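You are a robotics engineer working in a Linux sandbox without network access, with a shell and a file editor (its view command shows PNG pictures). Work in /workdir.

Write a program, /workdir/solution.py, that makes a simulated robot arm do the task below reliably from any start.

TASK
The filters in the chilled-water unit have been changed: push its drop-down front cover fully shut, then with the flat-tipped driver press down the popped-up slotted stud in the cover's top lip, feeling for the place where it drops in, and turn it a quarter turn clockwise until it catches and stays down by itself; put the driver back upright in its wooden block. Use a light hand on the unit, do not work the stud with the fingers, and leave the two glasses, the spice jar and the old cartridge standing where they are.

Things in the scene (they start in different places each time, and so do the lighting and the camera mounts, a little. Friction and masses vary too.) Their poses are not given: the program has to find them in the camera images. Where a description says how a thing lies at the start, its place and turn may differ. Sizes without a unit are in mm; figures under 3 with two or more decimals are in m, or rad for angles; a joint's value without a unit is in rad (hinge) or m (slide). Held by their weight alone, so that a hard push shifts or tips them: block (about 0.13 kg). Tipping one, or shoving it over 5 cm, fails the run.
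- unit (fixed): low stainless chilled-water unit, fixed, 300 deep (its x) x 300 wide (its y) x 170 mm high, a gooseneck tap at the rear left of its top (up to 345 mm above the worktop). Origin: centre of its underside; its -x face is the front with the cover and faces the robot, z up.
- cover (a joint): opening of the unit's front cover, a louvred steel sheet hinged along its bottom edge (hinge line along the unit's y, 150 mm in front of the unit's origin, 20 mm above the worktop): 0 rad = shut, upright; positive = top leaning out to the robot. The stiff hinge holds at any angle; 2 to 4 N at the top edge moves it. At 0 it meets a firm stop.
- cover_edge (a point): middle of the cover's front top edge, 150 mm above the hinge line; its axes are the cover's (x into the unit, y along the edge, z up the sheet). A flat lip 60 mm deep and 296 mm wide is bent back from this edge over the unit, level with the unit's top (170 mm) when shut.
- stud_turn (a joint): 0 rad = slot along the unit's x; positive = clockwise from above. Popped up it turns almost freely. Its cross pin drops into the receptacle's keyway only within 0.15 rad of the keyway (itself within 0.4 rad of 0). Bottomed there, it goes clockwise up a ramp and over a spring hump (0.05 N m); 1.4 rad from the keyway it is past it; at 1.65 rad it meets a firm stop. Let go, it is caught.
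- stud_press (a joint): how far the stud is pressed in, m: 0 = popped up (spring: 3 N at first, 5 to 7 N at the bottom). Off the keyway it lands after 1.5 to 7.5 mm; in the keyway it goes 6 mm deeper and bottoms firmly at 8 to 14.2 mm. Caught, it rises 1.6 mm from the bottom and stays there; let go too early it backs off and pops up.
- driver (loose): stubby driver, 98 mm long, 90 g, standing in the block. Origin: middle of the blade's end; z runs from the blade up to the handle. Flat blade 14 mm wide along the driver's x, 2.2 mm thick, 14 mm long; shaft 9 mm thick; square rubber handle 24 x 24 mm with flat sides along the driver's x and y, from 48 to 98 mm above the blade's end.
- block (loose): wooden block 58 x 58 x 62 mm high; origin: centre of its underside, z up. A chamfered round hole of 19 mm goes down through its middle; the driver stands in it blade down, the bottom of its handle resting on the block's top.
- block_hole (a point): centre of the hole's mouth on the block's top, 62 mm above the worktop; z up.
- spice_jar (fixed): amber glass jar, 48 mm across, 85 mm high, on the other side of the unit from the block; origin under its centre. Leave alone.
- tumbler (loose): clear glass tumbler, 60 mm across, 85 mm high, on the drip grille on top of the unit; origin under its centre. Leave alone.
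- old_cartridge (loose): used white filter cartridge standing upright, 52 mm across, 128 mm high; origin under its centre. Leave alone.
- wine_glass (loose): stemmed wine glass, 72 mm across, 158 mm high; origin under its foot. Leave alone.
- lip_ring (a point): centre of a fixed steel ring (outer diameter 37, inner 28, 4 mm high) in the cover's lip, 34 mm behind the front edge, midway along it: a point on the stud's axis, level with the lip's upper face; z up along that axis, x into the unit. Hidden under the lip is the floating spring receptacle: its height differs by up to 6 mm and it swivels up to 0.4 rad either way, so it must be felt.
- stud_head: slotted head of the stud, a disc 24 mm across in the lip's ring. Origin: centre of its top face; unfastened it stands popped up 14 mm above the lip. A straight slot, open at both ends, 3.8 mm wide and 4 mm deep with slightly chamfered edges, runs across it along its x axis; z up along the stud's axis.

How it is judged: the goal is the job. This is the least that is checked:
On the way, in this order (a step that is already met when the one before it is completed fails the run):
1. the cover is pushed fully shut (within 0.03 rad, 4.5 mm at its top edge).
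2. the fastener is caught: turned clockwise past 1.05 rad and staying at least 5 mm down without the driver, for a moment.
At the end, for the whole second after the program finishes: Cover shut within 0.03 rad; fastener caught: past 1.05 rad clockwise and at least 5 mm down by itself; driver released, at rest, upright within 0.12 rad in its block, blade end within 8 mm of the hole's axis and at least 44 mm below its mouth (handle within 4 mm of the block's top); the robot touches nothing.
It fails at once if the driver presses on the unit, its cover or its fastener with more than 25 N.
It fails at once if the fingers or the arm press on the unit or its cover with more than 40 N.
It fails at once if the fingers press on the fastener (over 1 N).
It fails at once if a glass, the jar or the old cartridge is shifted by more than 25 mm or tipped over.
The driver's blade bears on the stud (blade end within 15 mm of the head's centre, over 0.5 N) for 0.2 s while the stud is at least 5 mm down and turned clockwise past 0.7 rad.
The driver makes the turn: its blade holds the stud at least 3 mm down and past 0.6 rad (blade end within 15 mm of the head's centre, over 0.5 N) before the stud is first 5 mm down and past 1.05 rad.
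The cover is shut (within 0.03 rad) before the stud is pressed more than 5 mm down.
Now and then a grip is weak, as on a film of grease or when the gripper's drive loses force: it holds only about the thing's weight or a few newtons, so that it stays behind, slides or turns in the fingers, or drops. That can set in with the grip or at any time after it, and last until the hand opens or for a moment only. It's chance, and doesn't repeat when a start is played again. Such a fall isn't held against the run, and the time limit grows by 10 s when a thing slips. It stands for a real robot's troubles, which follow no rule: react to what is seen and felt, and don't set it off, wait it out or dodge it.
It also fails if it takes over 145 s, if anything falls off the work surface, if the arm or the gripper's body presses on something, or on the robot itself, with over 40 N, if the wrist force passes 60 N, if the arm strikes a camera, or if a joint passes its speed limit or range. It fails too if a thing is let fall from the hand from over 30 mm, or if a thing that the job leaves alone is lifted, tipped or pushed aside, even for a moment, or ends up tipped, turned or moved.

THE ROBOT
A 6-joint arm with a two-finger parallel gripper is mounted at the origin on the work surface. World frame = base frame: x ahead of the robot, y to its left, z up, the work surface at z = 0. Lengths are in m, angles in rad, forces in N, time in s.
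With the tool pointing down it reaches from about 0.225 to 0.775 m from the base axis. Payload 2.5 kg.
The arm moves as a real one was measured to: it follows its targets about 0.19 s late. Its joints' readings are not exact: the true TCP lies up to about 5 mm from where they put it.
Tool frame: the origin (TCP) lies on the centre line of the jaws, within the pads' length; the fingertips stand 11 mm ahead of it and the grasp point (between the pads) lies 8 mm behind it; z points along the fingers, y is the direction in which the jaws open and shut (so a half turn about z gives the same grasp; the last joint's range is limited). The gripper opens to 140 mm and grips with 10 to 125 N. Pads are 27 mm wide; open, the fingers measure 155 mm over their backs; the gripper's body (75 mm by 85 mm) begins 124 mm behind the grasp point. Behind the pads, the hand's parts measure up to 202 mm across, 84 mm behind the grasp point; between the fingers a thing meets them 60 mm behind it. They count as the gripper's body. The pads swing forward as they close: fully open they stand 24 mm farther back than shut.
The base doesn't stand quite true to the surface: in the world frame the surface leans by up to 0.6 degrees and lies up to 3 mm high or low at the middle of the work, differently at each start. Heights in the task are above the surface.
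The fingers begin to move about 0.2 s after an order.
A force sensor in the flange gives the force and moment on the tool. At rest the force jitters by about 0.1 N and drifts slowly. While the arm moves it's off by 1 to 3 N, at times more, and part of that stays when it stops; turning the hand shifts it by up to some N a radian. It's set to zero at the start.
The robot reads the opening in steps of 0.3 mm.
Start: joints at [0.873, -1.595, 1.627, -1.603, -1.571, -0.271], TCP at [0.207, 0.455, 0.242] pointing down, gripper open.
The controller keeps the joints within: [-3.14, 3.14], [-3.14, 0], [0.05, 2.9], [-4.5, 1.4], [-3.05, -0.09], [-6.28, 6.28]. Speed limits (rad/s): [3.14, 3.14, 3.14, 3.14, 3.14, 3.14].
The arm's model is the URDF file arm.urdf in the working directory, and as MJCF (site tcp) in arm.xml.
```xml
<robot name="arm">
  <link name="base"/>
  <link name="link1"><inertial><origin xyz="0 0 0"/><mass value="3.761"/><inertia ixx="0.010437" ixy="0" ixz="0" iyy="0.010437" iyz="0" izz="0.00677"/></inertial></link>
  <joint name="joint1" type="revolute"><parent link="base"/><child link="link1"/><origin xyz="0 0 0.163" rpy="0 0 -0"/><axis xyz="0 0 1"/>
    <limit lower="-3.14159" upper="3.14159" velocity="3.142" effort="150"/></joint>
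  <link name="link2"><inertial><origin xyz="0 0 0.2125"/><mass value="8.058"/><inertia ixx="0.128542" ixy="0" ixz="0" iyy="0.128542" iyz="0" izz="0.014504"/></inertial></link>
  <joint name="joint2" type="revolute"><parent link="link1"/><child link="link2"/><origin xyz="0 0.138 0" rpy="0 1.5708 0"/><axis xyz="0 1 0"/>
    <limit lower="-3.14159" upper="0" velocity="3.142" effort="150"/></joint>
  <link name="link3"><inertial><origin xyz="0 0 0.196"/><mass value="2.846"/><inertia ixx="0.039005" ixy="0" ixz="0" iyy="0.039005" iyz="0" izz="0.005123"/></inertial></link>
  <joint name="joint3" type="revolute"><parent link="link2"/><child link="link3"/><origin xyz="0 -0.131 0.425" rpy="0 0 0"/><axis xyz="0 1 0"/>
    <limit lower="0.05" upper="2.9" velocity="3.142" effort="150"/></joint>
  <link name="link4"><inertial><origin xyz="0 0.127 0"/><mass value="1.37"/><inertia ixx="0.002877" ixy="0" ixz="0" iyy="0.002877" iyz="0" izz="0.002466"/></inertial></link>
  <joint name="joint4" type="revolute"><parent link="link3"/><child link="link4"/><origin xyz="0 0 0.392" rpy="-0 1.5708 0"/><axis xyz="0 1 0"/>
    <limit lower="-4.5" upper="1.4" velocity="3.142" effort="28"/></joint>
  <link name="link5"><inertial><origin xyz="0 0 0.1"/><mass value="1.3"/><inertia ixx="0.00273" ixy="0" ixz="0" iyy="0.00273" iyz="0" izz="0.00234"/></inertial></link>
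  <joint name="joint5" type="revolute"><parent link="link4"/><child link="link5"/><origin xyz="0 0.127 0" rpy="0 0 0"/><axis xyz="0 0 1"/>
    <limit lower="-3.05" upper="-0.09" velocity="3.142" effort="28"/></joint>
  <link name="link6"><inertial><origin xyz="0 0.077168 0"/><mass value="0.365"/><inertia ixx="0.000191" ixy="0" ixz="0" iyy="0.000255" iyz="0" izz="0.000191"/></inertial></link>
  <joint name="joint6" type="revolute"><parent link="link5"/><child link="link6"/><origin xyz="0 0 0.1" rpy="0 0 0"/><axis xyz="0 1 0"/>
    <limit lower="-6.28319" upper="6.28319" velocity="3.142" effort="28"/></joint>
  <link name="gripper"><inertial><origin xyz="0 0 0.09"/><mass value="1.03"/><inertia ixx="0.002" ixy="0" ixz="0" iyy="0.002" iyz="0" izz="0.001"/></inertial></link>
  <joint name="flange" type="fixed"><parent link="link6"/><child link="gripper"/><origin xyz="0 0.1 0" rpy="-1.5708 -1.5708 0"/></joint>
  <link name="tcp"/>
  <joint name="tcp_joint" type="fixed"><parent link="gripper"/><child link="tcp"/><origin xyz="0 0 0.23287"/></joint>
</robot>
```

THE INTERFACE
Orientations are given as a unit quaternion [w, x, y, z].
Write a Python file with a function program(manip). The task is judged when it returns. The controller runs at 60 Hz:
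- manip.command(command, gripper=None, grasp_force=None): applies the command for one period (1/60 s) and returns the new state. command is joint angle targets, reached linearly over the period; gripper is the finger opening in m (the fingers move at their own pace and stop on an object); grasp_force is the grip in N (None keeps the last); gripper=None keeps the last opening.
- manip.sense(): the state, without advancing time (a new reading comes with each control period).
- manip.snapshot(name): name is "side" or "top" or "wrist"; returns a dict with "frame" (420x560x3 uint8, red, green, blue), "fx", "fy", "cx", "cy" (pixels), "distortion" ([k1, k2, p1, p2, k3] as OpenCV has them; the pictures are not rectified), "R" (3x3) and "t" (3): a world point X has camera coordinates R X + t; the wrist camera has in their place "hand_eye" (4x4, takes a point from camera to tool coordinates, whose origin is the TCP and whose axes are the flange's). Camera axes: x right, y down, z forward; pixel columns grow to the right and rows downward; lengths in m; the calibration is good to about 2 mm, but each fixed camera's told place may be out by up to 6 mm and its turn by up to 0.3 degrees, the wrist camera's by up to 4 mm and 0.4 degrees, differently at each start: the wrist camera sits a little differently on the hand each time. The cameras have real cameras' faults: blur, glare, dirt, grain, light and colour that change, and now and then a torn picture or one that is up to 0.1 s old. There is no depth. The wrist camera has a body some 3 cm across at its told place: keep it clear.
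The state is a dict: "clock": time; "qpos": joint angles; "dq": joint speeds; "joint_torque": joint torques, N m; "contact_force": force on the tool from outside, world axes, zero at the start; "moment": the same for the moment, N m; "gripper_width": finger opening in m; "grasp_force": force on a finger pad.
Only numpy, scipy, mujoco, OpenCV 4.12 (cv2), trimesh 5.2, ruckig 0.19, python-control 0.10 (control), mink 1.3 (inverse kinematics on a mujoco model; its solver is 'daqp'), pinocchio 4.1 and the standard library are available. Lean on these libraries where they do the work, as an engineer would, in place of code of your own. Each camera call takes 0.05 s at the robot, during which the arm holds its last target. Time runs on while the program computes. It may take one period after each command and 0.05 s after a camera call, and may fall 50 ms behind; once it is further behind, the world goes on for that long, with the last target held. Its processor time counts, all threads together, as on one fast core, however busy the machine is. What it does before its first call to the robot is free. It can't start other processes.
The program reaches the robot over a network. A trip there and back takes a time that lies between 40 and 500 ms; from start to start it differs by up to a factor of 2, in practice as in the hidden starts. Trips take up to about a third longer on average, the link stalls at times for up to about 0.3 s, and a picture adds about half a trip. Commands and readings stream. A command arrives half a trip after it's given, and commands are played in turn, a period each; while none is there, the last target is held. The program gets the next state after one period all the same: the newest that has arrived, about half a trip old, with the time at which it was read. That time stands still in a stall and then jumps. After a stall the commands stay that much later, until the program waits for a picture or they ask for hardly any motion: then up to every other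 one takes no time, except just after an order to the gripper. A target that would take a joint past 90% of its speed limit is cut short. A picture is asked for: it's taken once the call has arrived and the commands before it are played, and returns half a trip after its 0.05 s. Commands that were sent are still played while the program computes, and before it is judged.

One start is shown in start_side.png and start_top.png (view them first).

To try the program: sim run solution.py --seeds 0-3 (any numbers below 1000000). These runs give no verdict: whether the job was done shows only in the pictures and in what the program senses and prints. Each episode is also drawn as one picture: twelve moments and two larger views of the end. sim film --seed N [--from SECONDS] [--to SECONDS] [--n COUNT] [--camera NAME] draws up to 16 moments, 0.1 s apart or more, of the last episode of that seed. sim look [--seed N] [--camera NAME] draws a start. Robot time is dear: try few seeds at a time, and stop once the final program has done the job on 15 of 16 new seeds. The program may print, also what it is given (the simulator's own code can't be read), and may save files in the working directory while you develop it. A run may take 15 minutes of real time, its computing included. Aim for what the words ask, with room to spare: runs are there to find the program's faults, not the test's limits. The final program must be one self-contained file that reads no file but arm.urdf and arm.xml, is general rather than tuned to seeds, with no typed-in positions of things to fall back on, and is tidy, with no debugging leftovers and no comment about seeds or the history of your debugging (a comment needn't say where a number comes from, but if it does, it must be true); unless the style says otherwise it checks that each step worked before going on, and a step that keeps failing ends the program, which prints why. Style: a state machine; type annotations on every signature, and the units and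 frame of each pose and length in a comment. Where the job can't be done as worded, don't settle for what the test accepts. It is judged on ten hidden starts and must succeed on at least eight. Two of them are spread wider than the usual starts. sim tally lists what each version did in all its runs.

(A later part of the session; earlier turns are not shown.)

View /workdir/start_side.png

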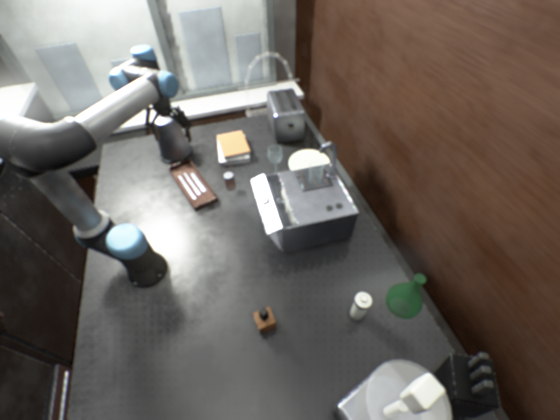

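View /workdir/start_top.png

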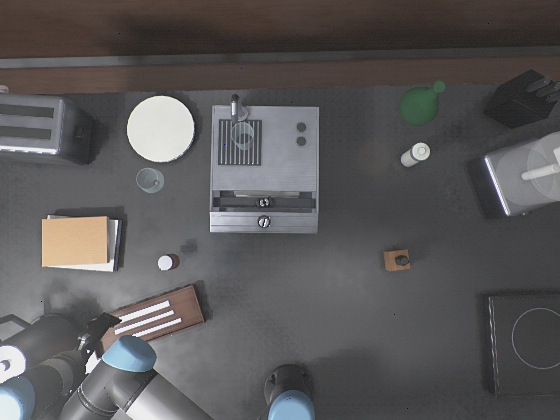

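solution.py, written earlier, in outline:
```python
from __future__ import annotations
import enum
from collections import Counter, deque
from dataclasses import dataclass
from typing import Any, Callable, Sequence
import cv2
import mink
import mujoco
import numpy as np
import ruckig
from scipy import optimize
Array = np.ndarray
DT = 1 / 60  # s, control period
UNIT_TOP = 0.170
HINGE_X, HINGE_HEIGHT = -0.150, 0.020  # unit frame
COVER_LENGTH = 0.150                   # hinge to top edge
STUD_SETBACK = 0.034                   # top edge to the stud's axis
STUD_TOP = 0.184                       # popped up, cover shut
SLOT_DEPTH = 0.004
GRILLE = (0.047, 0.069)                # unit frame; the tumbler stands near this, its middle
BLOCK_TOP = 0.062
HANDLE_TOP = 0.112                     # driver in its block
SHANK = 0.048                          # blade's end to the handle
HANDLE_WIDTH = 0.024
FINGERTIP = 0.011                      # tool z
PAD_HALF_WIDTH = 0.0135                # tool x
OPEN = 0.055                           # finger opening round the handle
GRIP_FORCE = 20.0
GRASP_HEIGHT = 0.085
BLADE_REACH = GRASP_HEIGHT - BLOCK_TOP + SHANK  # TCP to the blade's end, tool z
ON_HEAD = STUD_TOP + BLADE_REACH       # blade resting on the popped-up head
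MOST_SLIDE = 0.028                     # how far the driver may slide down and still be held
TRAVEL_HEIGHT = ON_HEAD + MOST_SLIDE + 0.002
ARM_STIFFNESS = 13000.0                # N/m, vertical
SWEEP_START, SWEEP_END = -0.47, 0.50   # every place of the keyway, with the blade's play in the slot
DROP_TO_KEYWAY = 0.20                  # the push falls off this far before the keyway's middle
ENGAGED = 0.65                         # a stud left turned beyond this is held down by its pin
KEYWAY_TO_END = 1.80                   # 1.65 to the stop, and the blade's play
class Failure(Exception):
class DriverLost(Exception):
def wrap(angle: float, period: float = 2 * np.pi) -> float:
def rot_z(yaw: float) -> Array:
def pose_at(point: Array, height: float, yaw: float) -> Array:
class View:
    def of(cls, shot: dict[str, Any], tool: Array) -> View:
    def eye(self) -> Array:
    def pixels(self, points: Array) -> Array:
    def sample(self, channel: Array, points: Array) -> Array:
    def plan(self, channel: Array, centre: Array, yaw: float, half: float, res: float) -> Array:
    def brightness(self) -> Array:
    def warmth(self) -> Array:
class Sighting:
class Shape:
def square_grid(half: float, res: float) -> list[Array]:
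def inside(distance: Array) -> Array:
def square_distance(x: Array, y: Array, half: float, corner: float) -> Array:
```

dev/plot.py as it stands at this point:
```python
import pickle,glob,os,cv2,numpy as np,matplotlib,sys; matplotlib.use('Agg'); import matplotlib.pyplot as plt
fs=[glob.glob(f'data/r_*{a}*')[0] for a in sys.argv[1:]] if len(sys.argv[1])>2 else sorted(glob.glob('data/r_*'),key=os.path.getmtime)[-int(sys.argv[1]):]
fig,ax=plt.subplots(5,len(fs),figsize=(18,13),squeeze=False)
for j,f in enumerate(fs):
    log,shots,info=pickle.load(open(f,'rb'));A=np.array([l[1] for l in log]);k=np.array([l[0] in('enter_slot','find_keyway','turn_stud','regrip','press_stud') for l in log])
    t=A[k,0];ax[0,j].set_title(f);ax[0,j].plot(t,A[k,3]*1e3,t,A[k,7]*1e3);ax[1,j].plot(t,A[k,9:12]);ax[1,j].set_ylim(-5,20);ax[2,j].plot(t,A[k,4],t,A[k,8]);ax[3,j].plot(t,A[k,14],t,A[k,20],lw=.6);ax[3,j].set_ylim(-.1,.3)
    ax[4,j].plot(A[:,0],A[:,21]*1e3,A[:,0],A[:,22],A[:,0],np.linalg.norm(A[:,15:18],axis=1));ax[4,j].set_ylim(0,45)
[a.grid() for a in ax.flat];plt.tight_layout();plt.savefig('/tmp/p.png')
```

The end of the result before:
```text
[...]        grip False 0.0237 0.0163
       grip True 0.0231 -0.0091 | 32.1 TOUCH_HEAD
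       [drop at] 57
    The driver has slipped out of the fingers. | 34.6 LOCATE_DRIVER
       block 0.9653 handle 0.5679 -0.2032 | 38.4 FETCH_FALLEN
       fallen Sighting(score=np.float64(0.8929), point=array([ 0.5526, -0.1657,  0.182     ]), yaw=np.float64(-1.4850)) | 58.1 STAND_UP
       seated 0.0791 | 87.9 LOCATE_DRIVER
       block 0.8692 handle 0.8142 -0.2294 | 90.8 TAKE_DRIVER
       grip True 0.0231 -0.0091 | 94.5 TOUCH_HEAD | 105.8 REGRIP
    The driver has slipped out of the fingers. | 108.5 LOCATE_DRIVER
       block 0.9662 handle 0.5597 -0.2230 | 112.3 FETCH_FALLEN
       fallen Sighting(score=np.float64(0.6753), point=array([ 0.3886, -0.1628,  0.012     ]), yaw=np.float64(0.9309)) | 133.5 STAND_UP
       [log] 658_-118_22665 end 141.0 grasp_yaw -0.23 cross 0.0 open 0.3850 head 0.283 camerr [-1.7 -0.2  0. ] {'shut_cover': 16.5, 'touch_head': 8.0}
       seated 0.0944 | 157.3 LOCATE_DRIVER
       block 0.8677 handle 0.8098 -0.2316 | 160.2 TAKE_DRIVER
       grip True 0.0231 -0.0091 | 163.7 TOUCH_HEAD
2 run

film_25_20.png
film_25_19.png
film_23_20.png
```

```bash
cd /workdir; sim film --seed 19 --from 40 --to 47.4 --n 8 --camera wrist; sim film --seed 20 --from 58 --to 110 --n 16 --camera side; cat > dev/v8.py <<'E'
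import pickle,glob,os,cv2,numpy as np,matplotlib,sys; matplotlib.use('Agg'); import matplotlib.pyplot as plt
f=sorted(glob.glob('data/r_*'),key=os.path.getmtime)[-int(sys.argv[1])];print(f)
log,shots,info=pickle.load(open(f,'rb'));A=np.array([l[1] for l in log]);t=A[:,0]
fig,ax=plt.subplots(3,1,figsize=(18,11),sharex=True)
ax[0].plot(t,A[:,7]*1e3);ax[1].plot(t,A[:,15:18]);ax[2].plot(t,A[:,21]*1e3,t,A[:,22]);ax[0].set_xlim(25,t[-1]);[a.grid() for a in ax];plt.tight_layout();plt.savefig('/tmp/p.png')
E
python dev/v8.py 1
```

View /workdir/pics/film_25_19.png

View /tmp/p.png

```text
picture: /workdir/pics/part_0_19.png
picture: /workdir/pics/part_1_20.png
data/r_658_-118_22665.pkl
```

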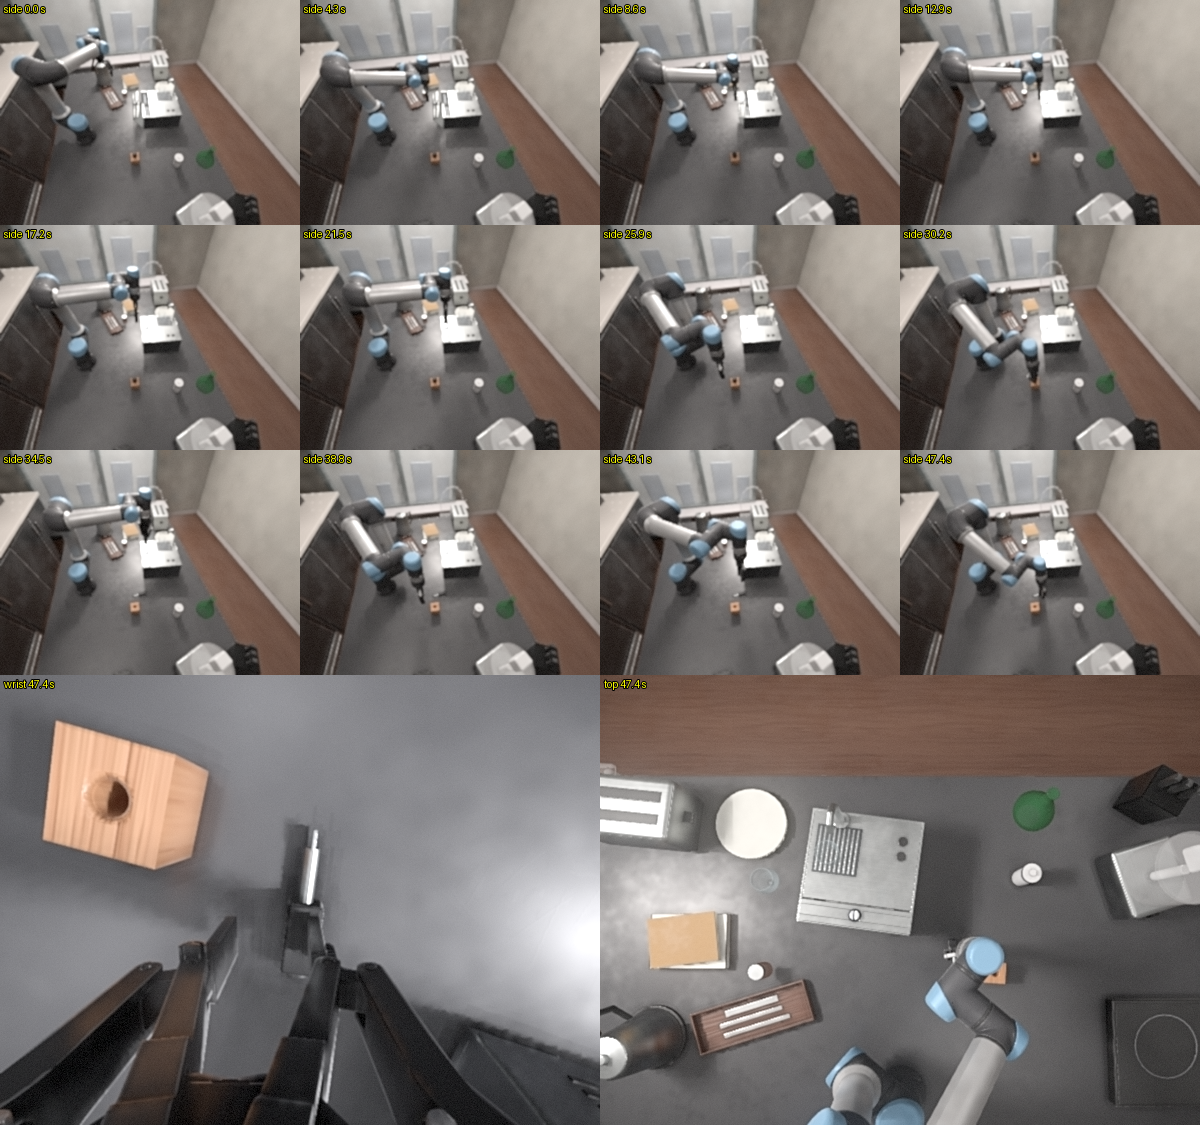

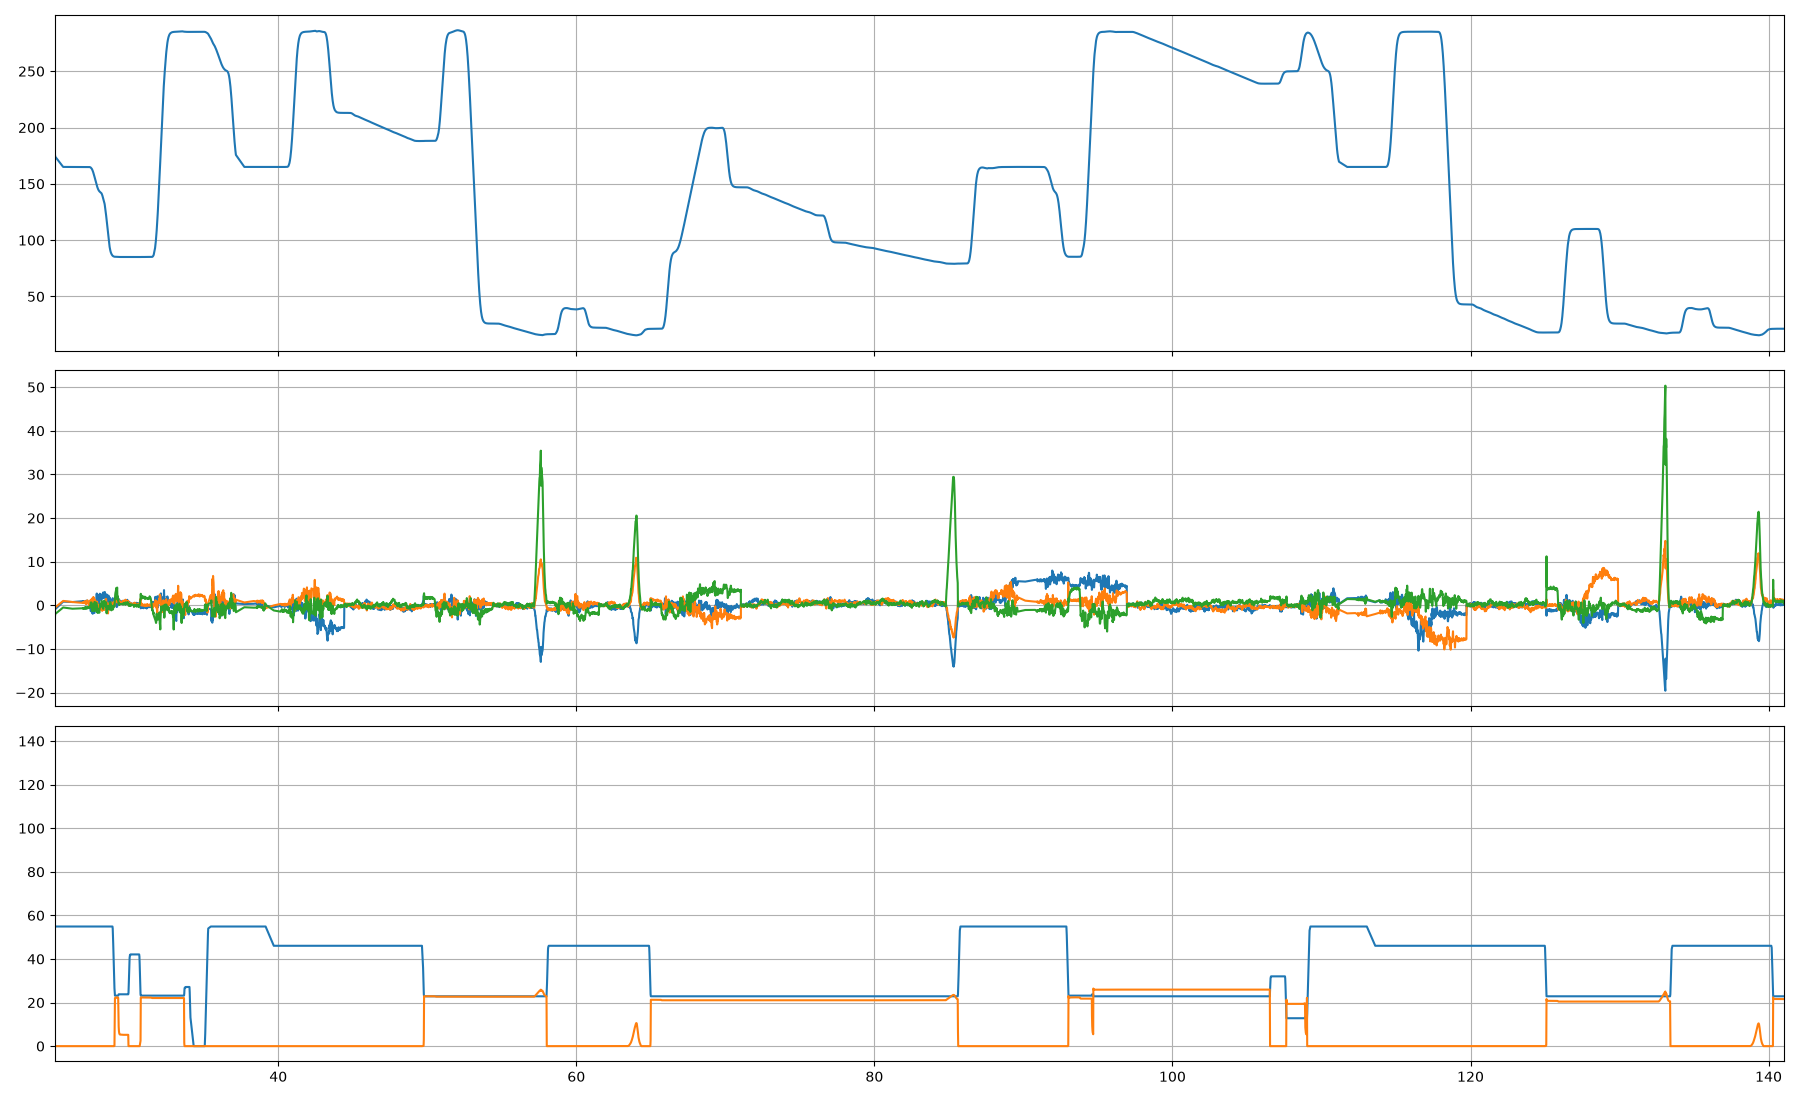

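```bash
cd /workdir; sim film --seed 20 --from 93.5 --to 108.5 --n 16 --camera wrist; cat > dev/v9.py <<'E'
import pickle,glob,os,cv2,numpy as np,sys
sys.path.insert(0,'.')
from solution import *
np.set_printoptions(precision=4,suppress=True,linewidth=200)
log,shots,info=pickle.load(open('data/r_658_-118_22665.pkl','rb'))
for l in log:
    if 94.4<l[1][0]<94.9: print(l[1][[0,7,21,22]])
T=[s for s in shots if s[1]=='top'];V=[View(**{**s[2],'image':s[2]['image'].astype('f4')}) for s in T];r=[]
for v in V[2:]:
    c=v.brightness()-V[1].brightness();c-=cv2.GaussianBlur(c,(0,0),20)
    r.append(np.hstack([v.image[...,::-1],np.dstack([128+40*c]*3)]))
cv2.imwrite('/tmp/m.png',cv2.resize(np.vstack(r),None,fx=1.5,fy=1.5).clip(0,255).astype('u1'))
E
python dev/v9.py
```

View /workdir/pics/part_2_20.png

View /tmp/m.png

```text
picture: /workdir/pics/part_2_20.png
[94.4083  0.1703  0.0232 21.8074]
[94.4167  0.1727  0.0232 21.8073]
[94.4333  0.1775  0.0232 21.8077]
[94.45    0.1824  0.0232 21.8074]
[94.4667  0.1873  0.0232 21.8074]
[94.4833  0.1922  0.0232 21.8074]
[94.5     0.1971  0.0232 21.8073]
[94.5     0.1971  0.0232 21.8073]
[94.5167  0.202   0.0232 21.8074]
[94.5333  0.2069  0.0232 21.7873]
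[94.55    0.2118  0.0232 21.7958]
[94.5667  0.2166  0.0232 21.7961]
[94.5833  0.2214  0.0232 21.7958]
[94.5917  0.2237  0.0232 20.4524]
[94.6     0.226   0.0235 13.9567]
[94.6167  0.2306  0.0238  9.1636]
[94.6333  0.2351  0.0238  7.1604]
[94.65    0.2394  0.0238  6.2046]
[94.6667  0.2435  0.0238  5.7792]
[94.6833  0.2475  0.0238  5.4672]
[94.6917  0.2494  0.0229 26.4203]
[94.6917  0.2494  0.0229 26.4203]
[94.7083  0.253   0.0229 25.9085]
[94.725   0.2564  0.0229 25.9101]
[94.7417  0.2596  0.0229 25.9101]
[94.7583  0.2626  0.0229 25.9104]
[94.775   0.2654  0.0229 25.9105]
[94.8667  0.2763  0.0229 25.9103]
[94.875   0.277   0.0229 25.9105]
[94.8917  0.2782  0.0229 25.9106]
```

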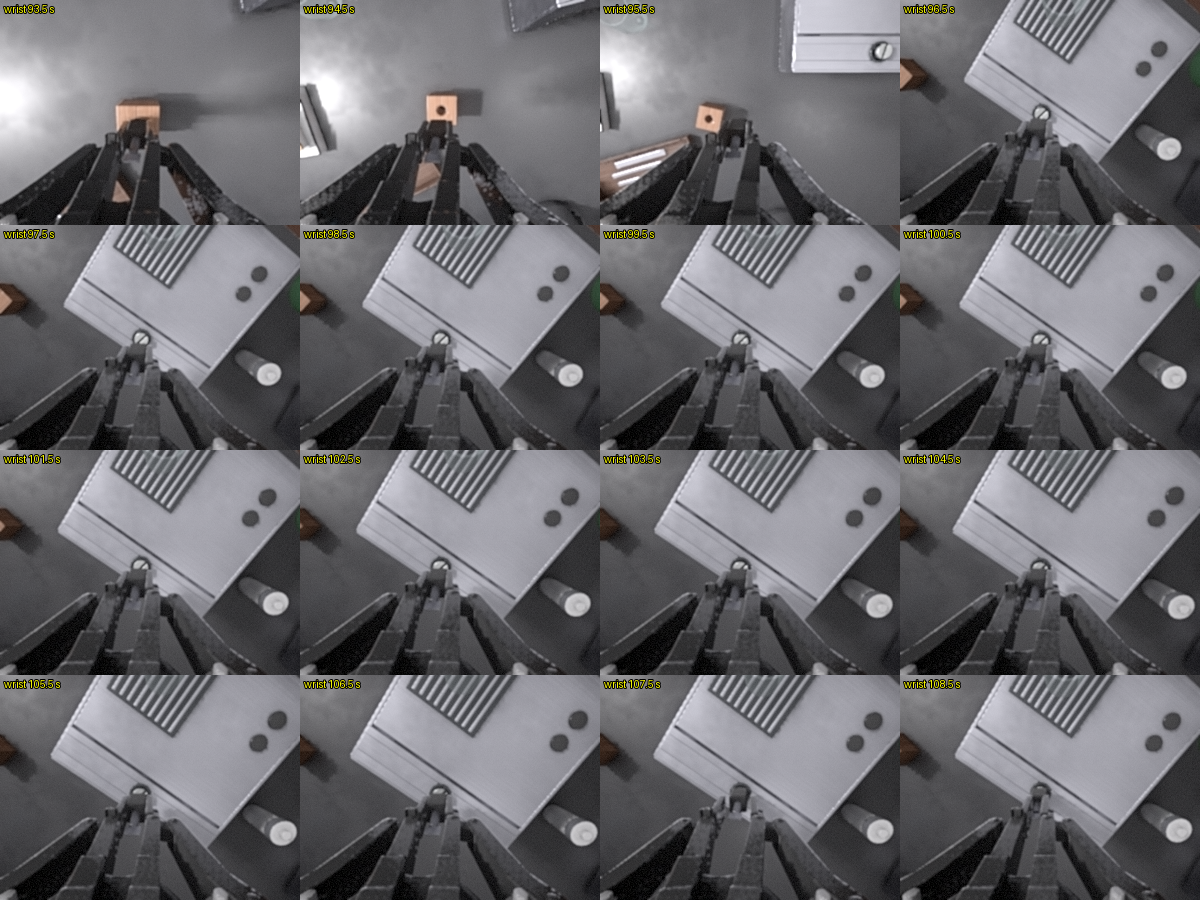

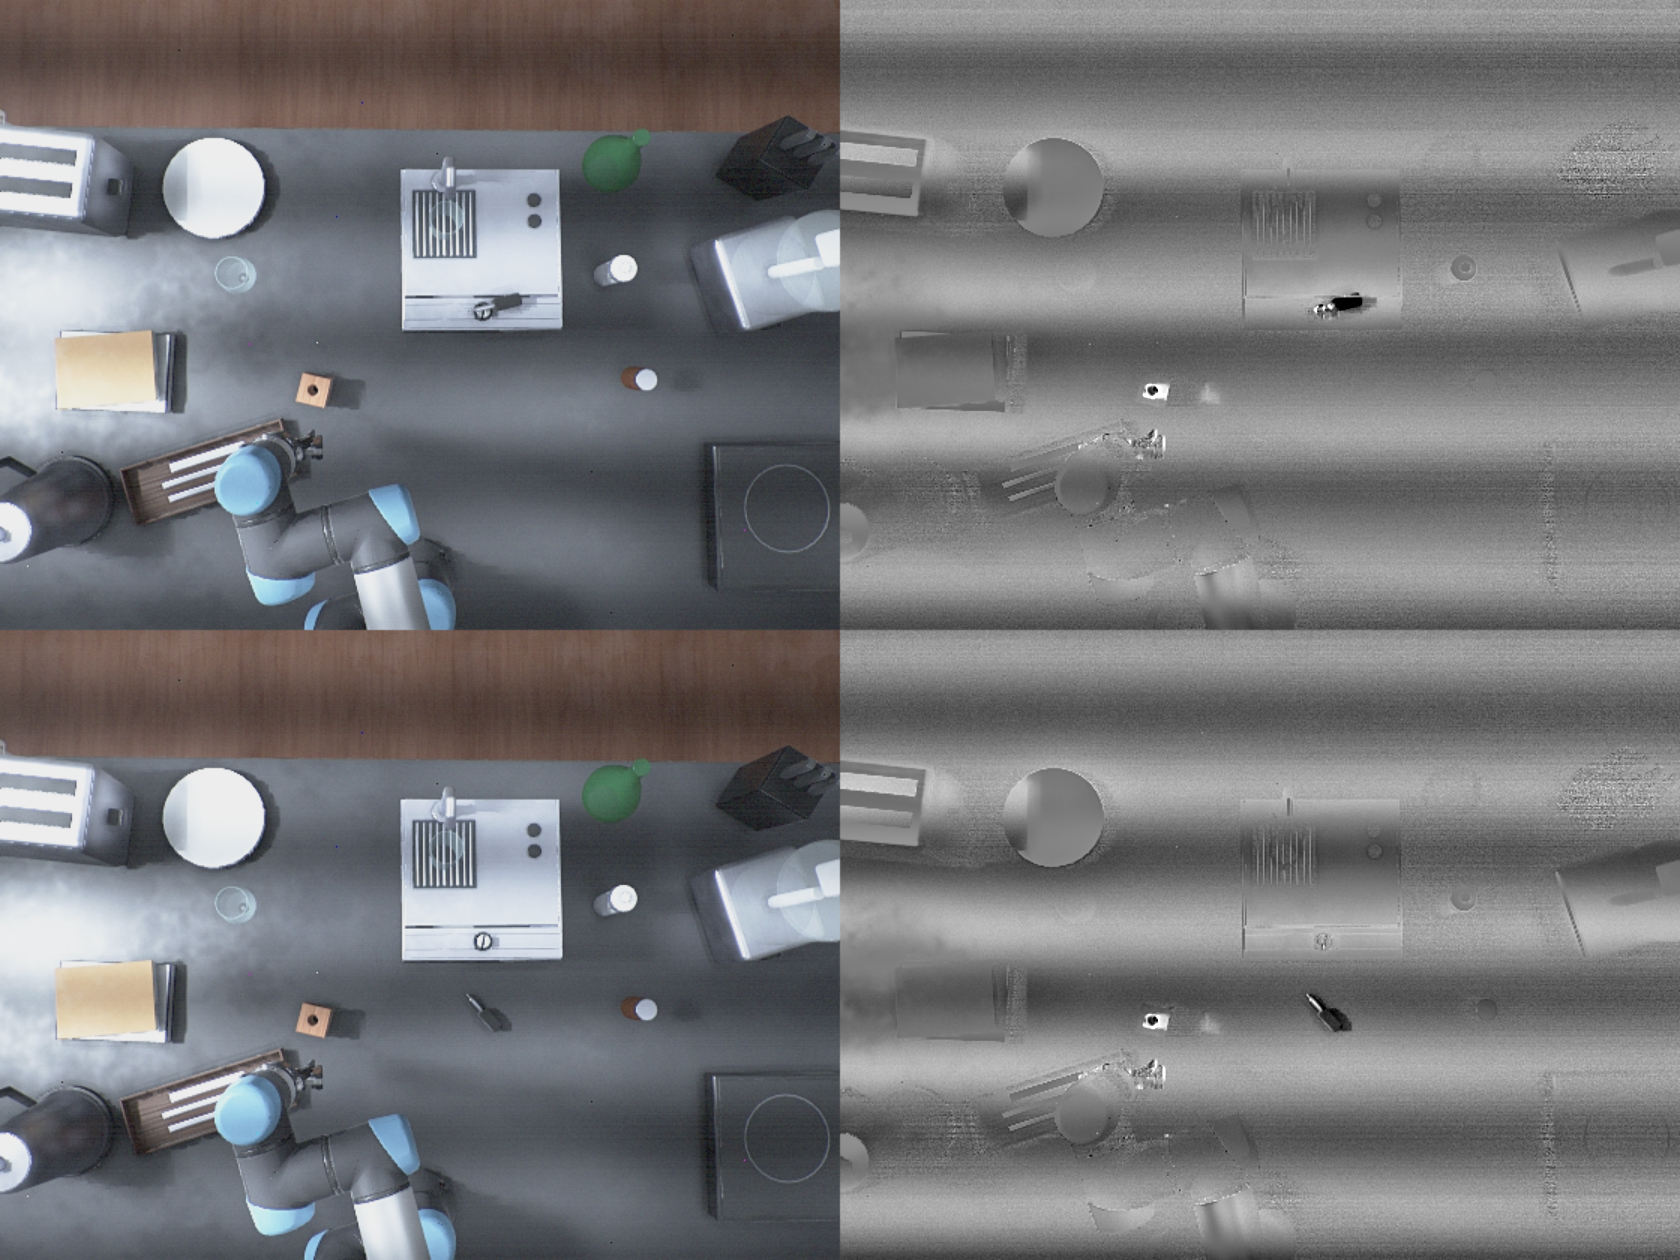

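```bash
cd /workdir; sim film --seed 20 --from 94.4 --to 95.1 --n 8 --camera wrist; sim film --seed 20 --from 94.4 --to 107.4 --n 8 --camera side;  sim film --seed 20 --from 104.5 --to 108 --n 8 --camera wrist; python -c "
import cv2,numpy as np
o=[]
for f,(x,y,s) in (('part_3_20',(100,85,90)),('part_5_20',(100,85,90)),('part_4_20',(100,60,90))):
  im=cv2.imread(f'pics/{f}.png');print(im.shape)
  t=[cv2.resize((255*(im[r*225+y:r*225+y+s,c*300+x:c*300+x+s]/255.)**.7).astype('u1'),(400,400),interpolation=cv2.INTER_CUBIC) for r in range(2) for c in range(4)]
  o+=[np.hstack(t[:4]),np.hstack(t[4:])]
cv2.imwrite('/tmp/m.png',np.vstack([o[0],o[1],o[2],o[3]]))"
```

View /tmp/m.png

```text
picture: /workdir/pics/part_3_20.png
picture: /workdir/pics/part_4_20.png
picture: /workdir/pics/part_5_20.png
(900, 1200, 3)
(900, 1200, 3)
(900, 1200, 3)
```

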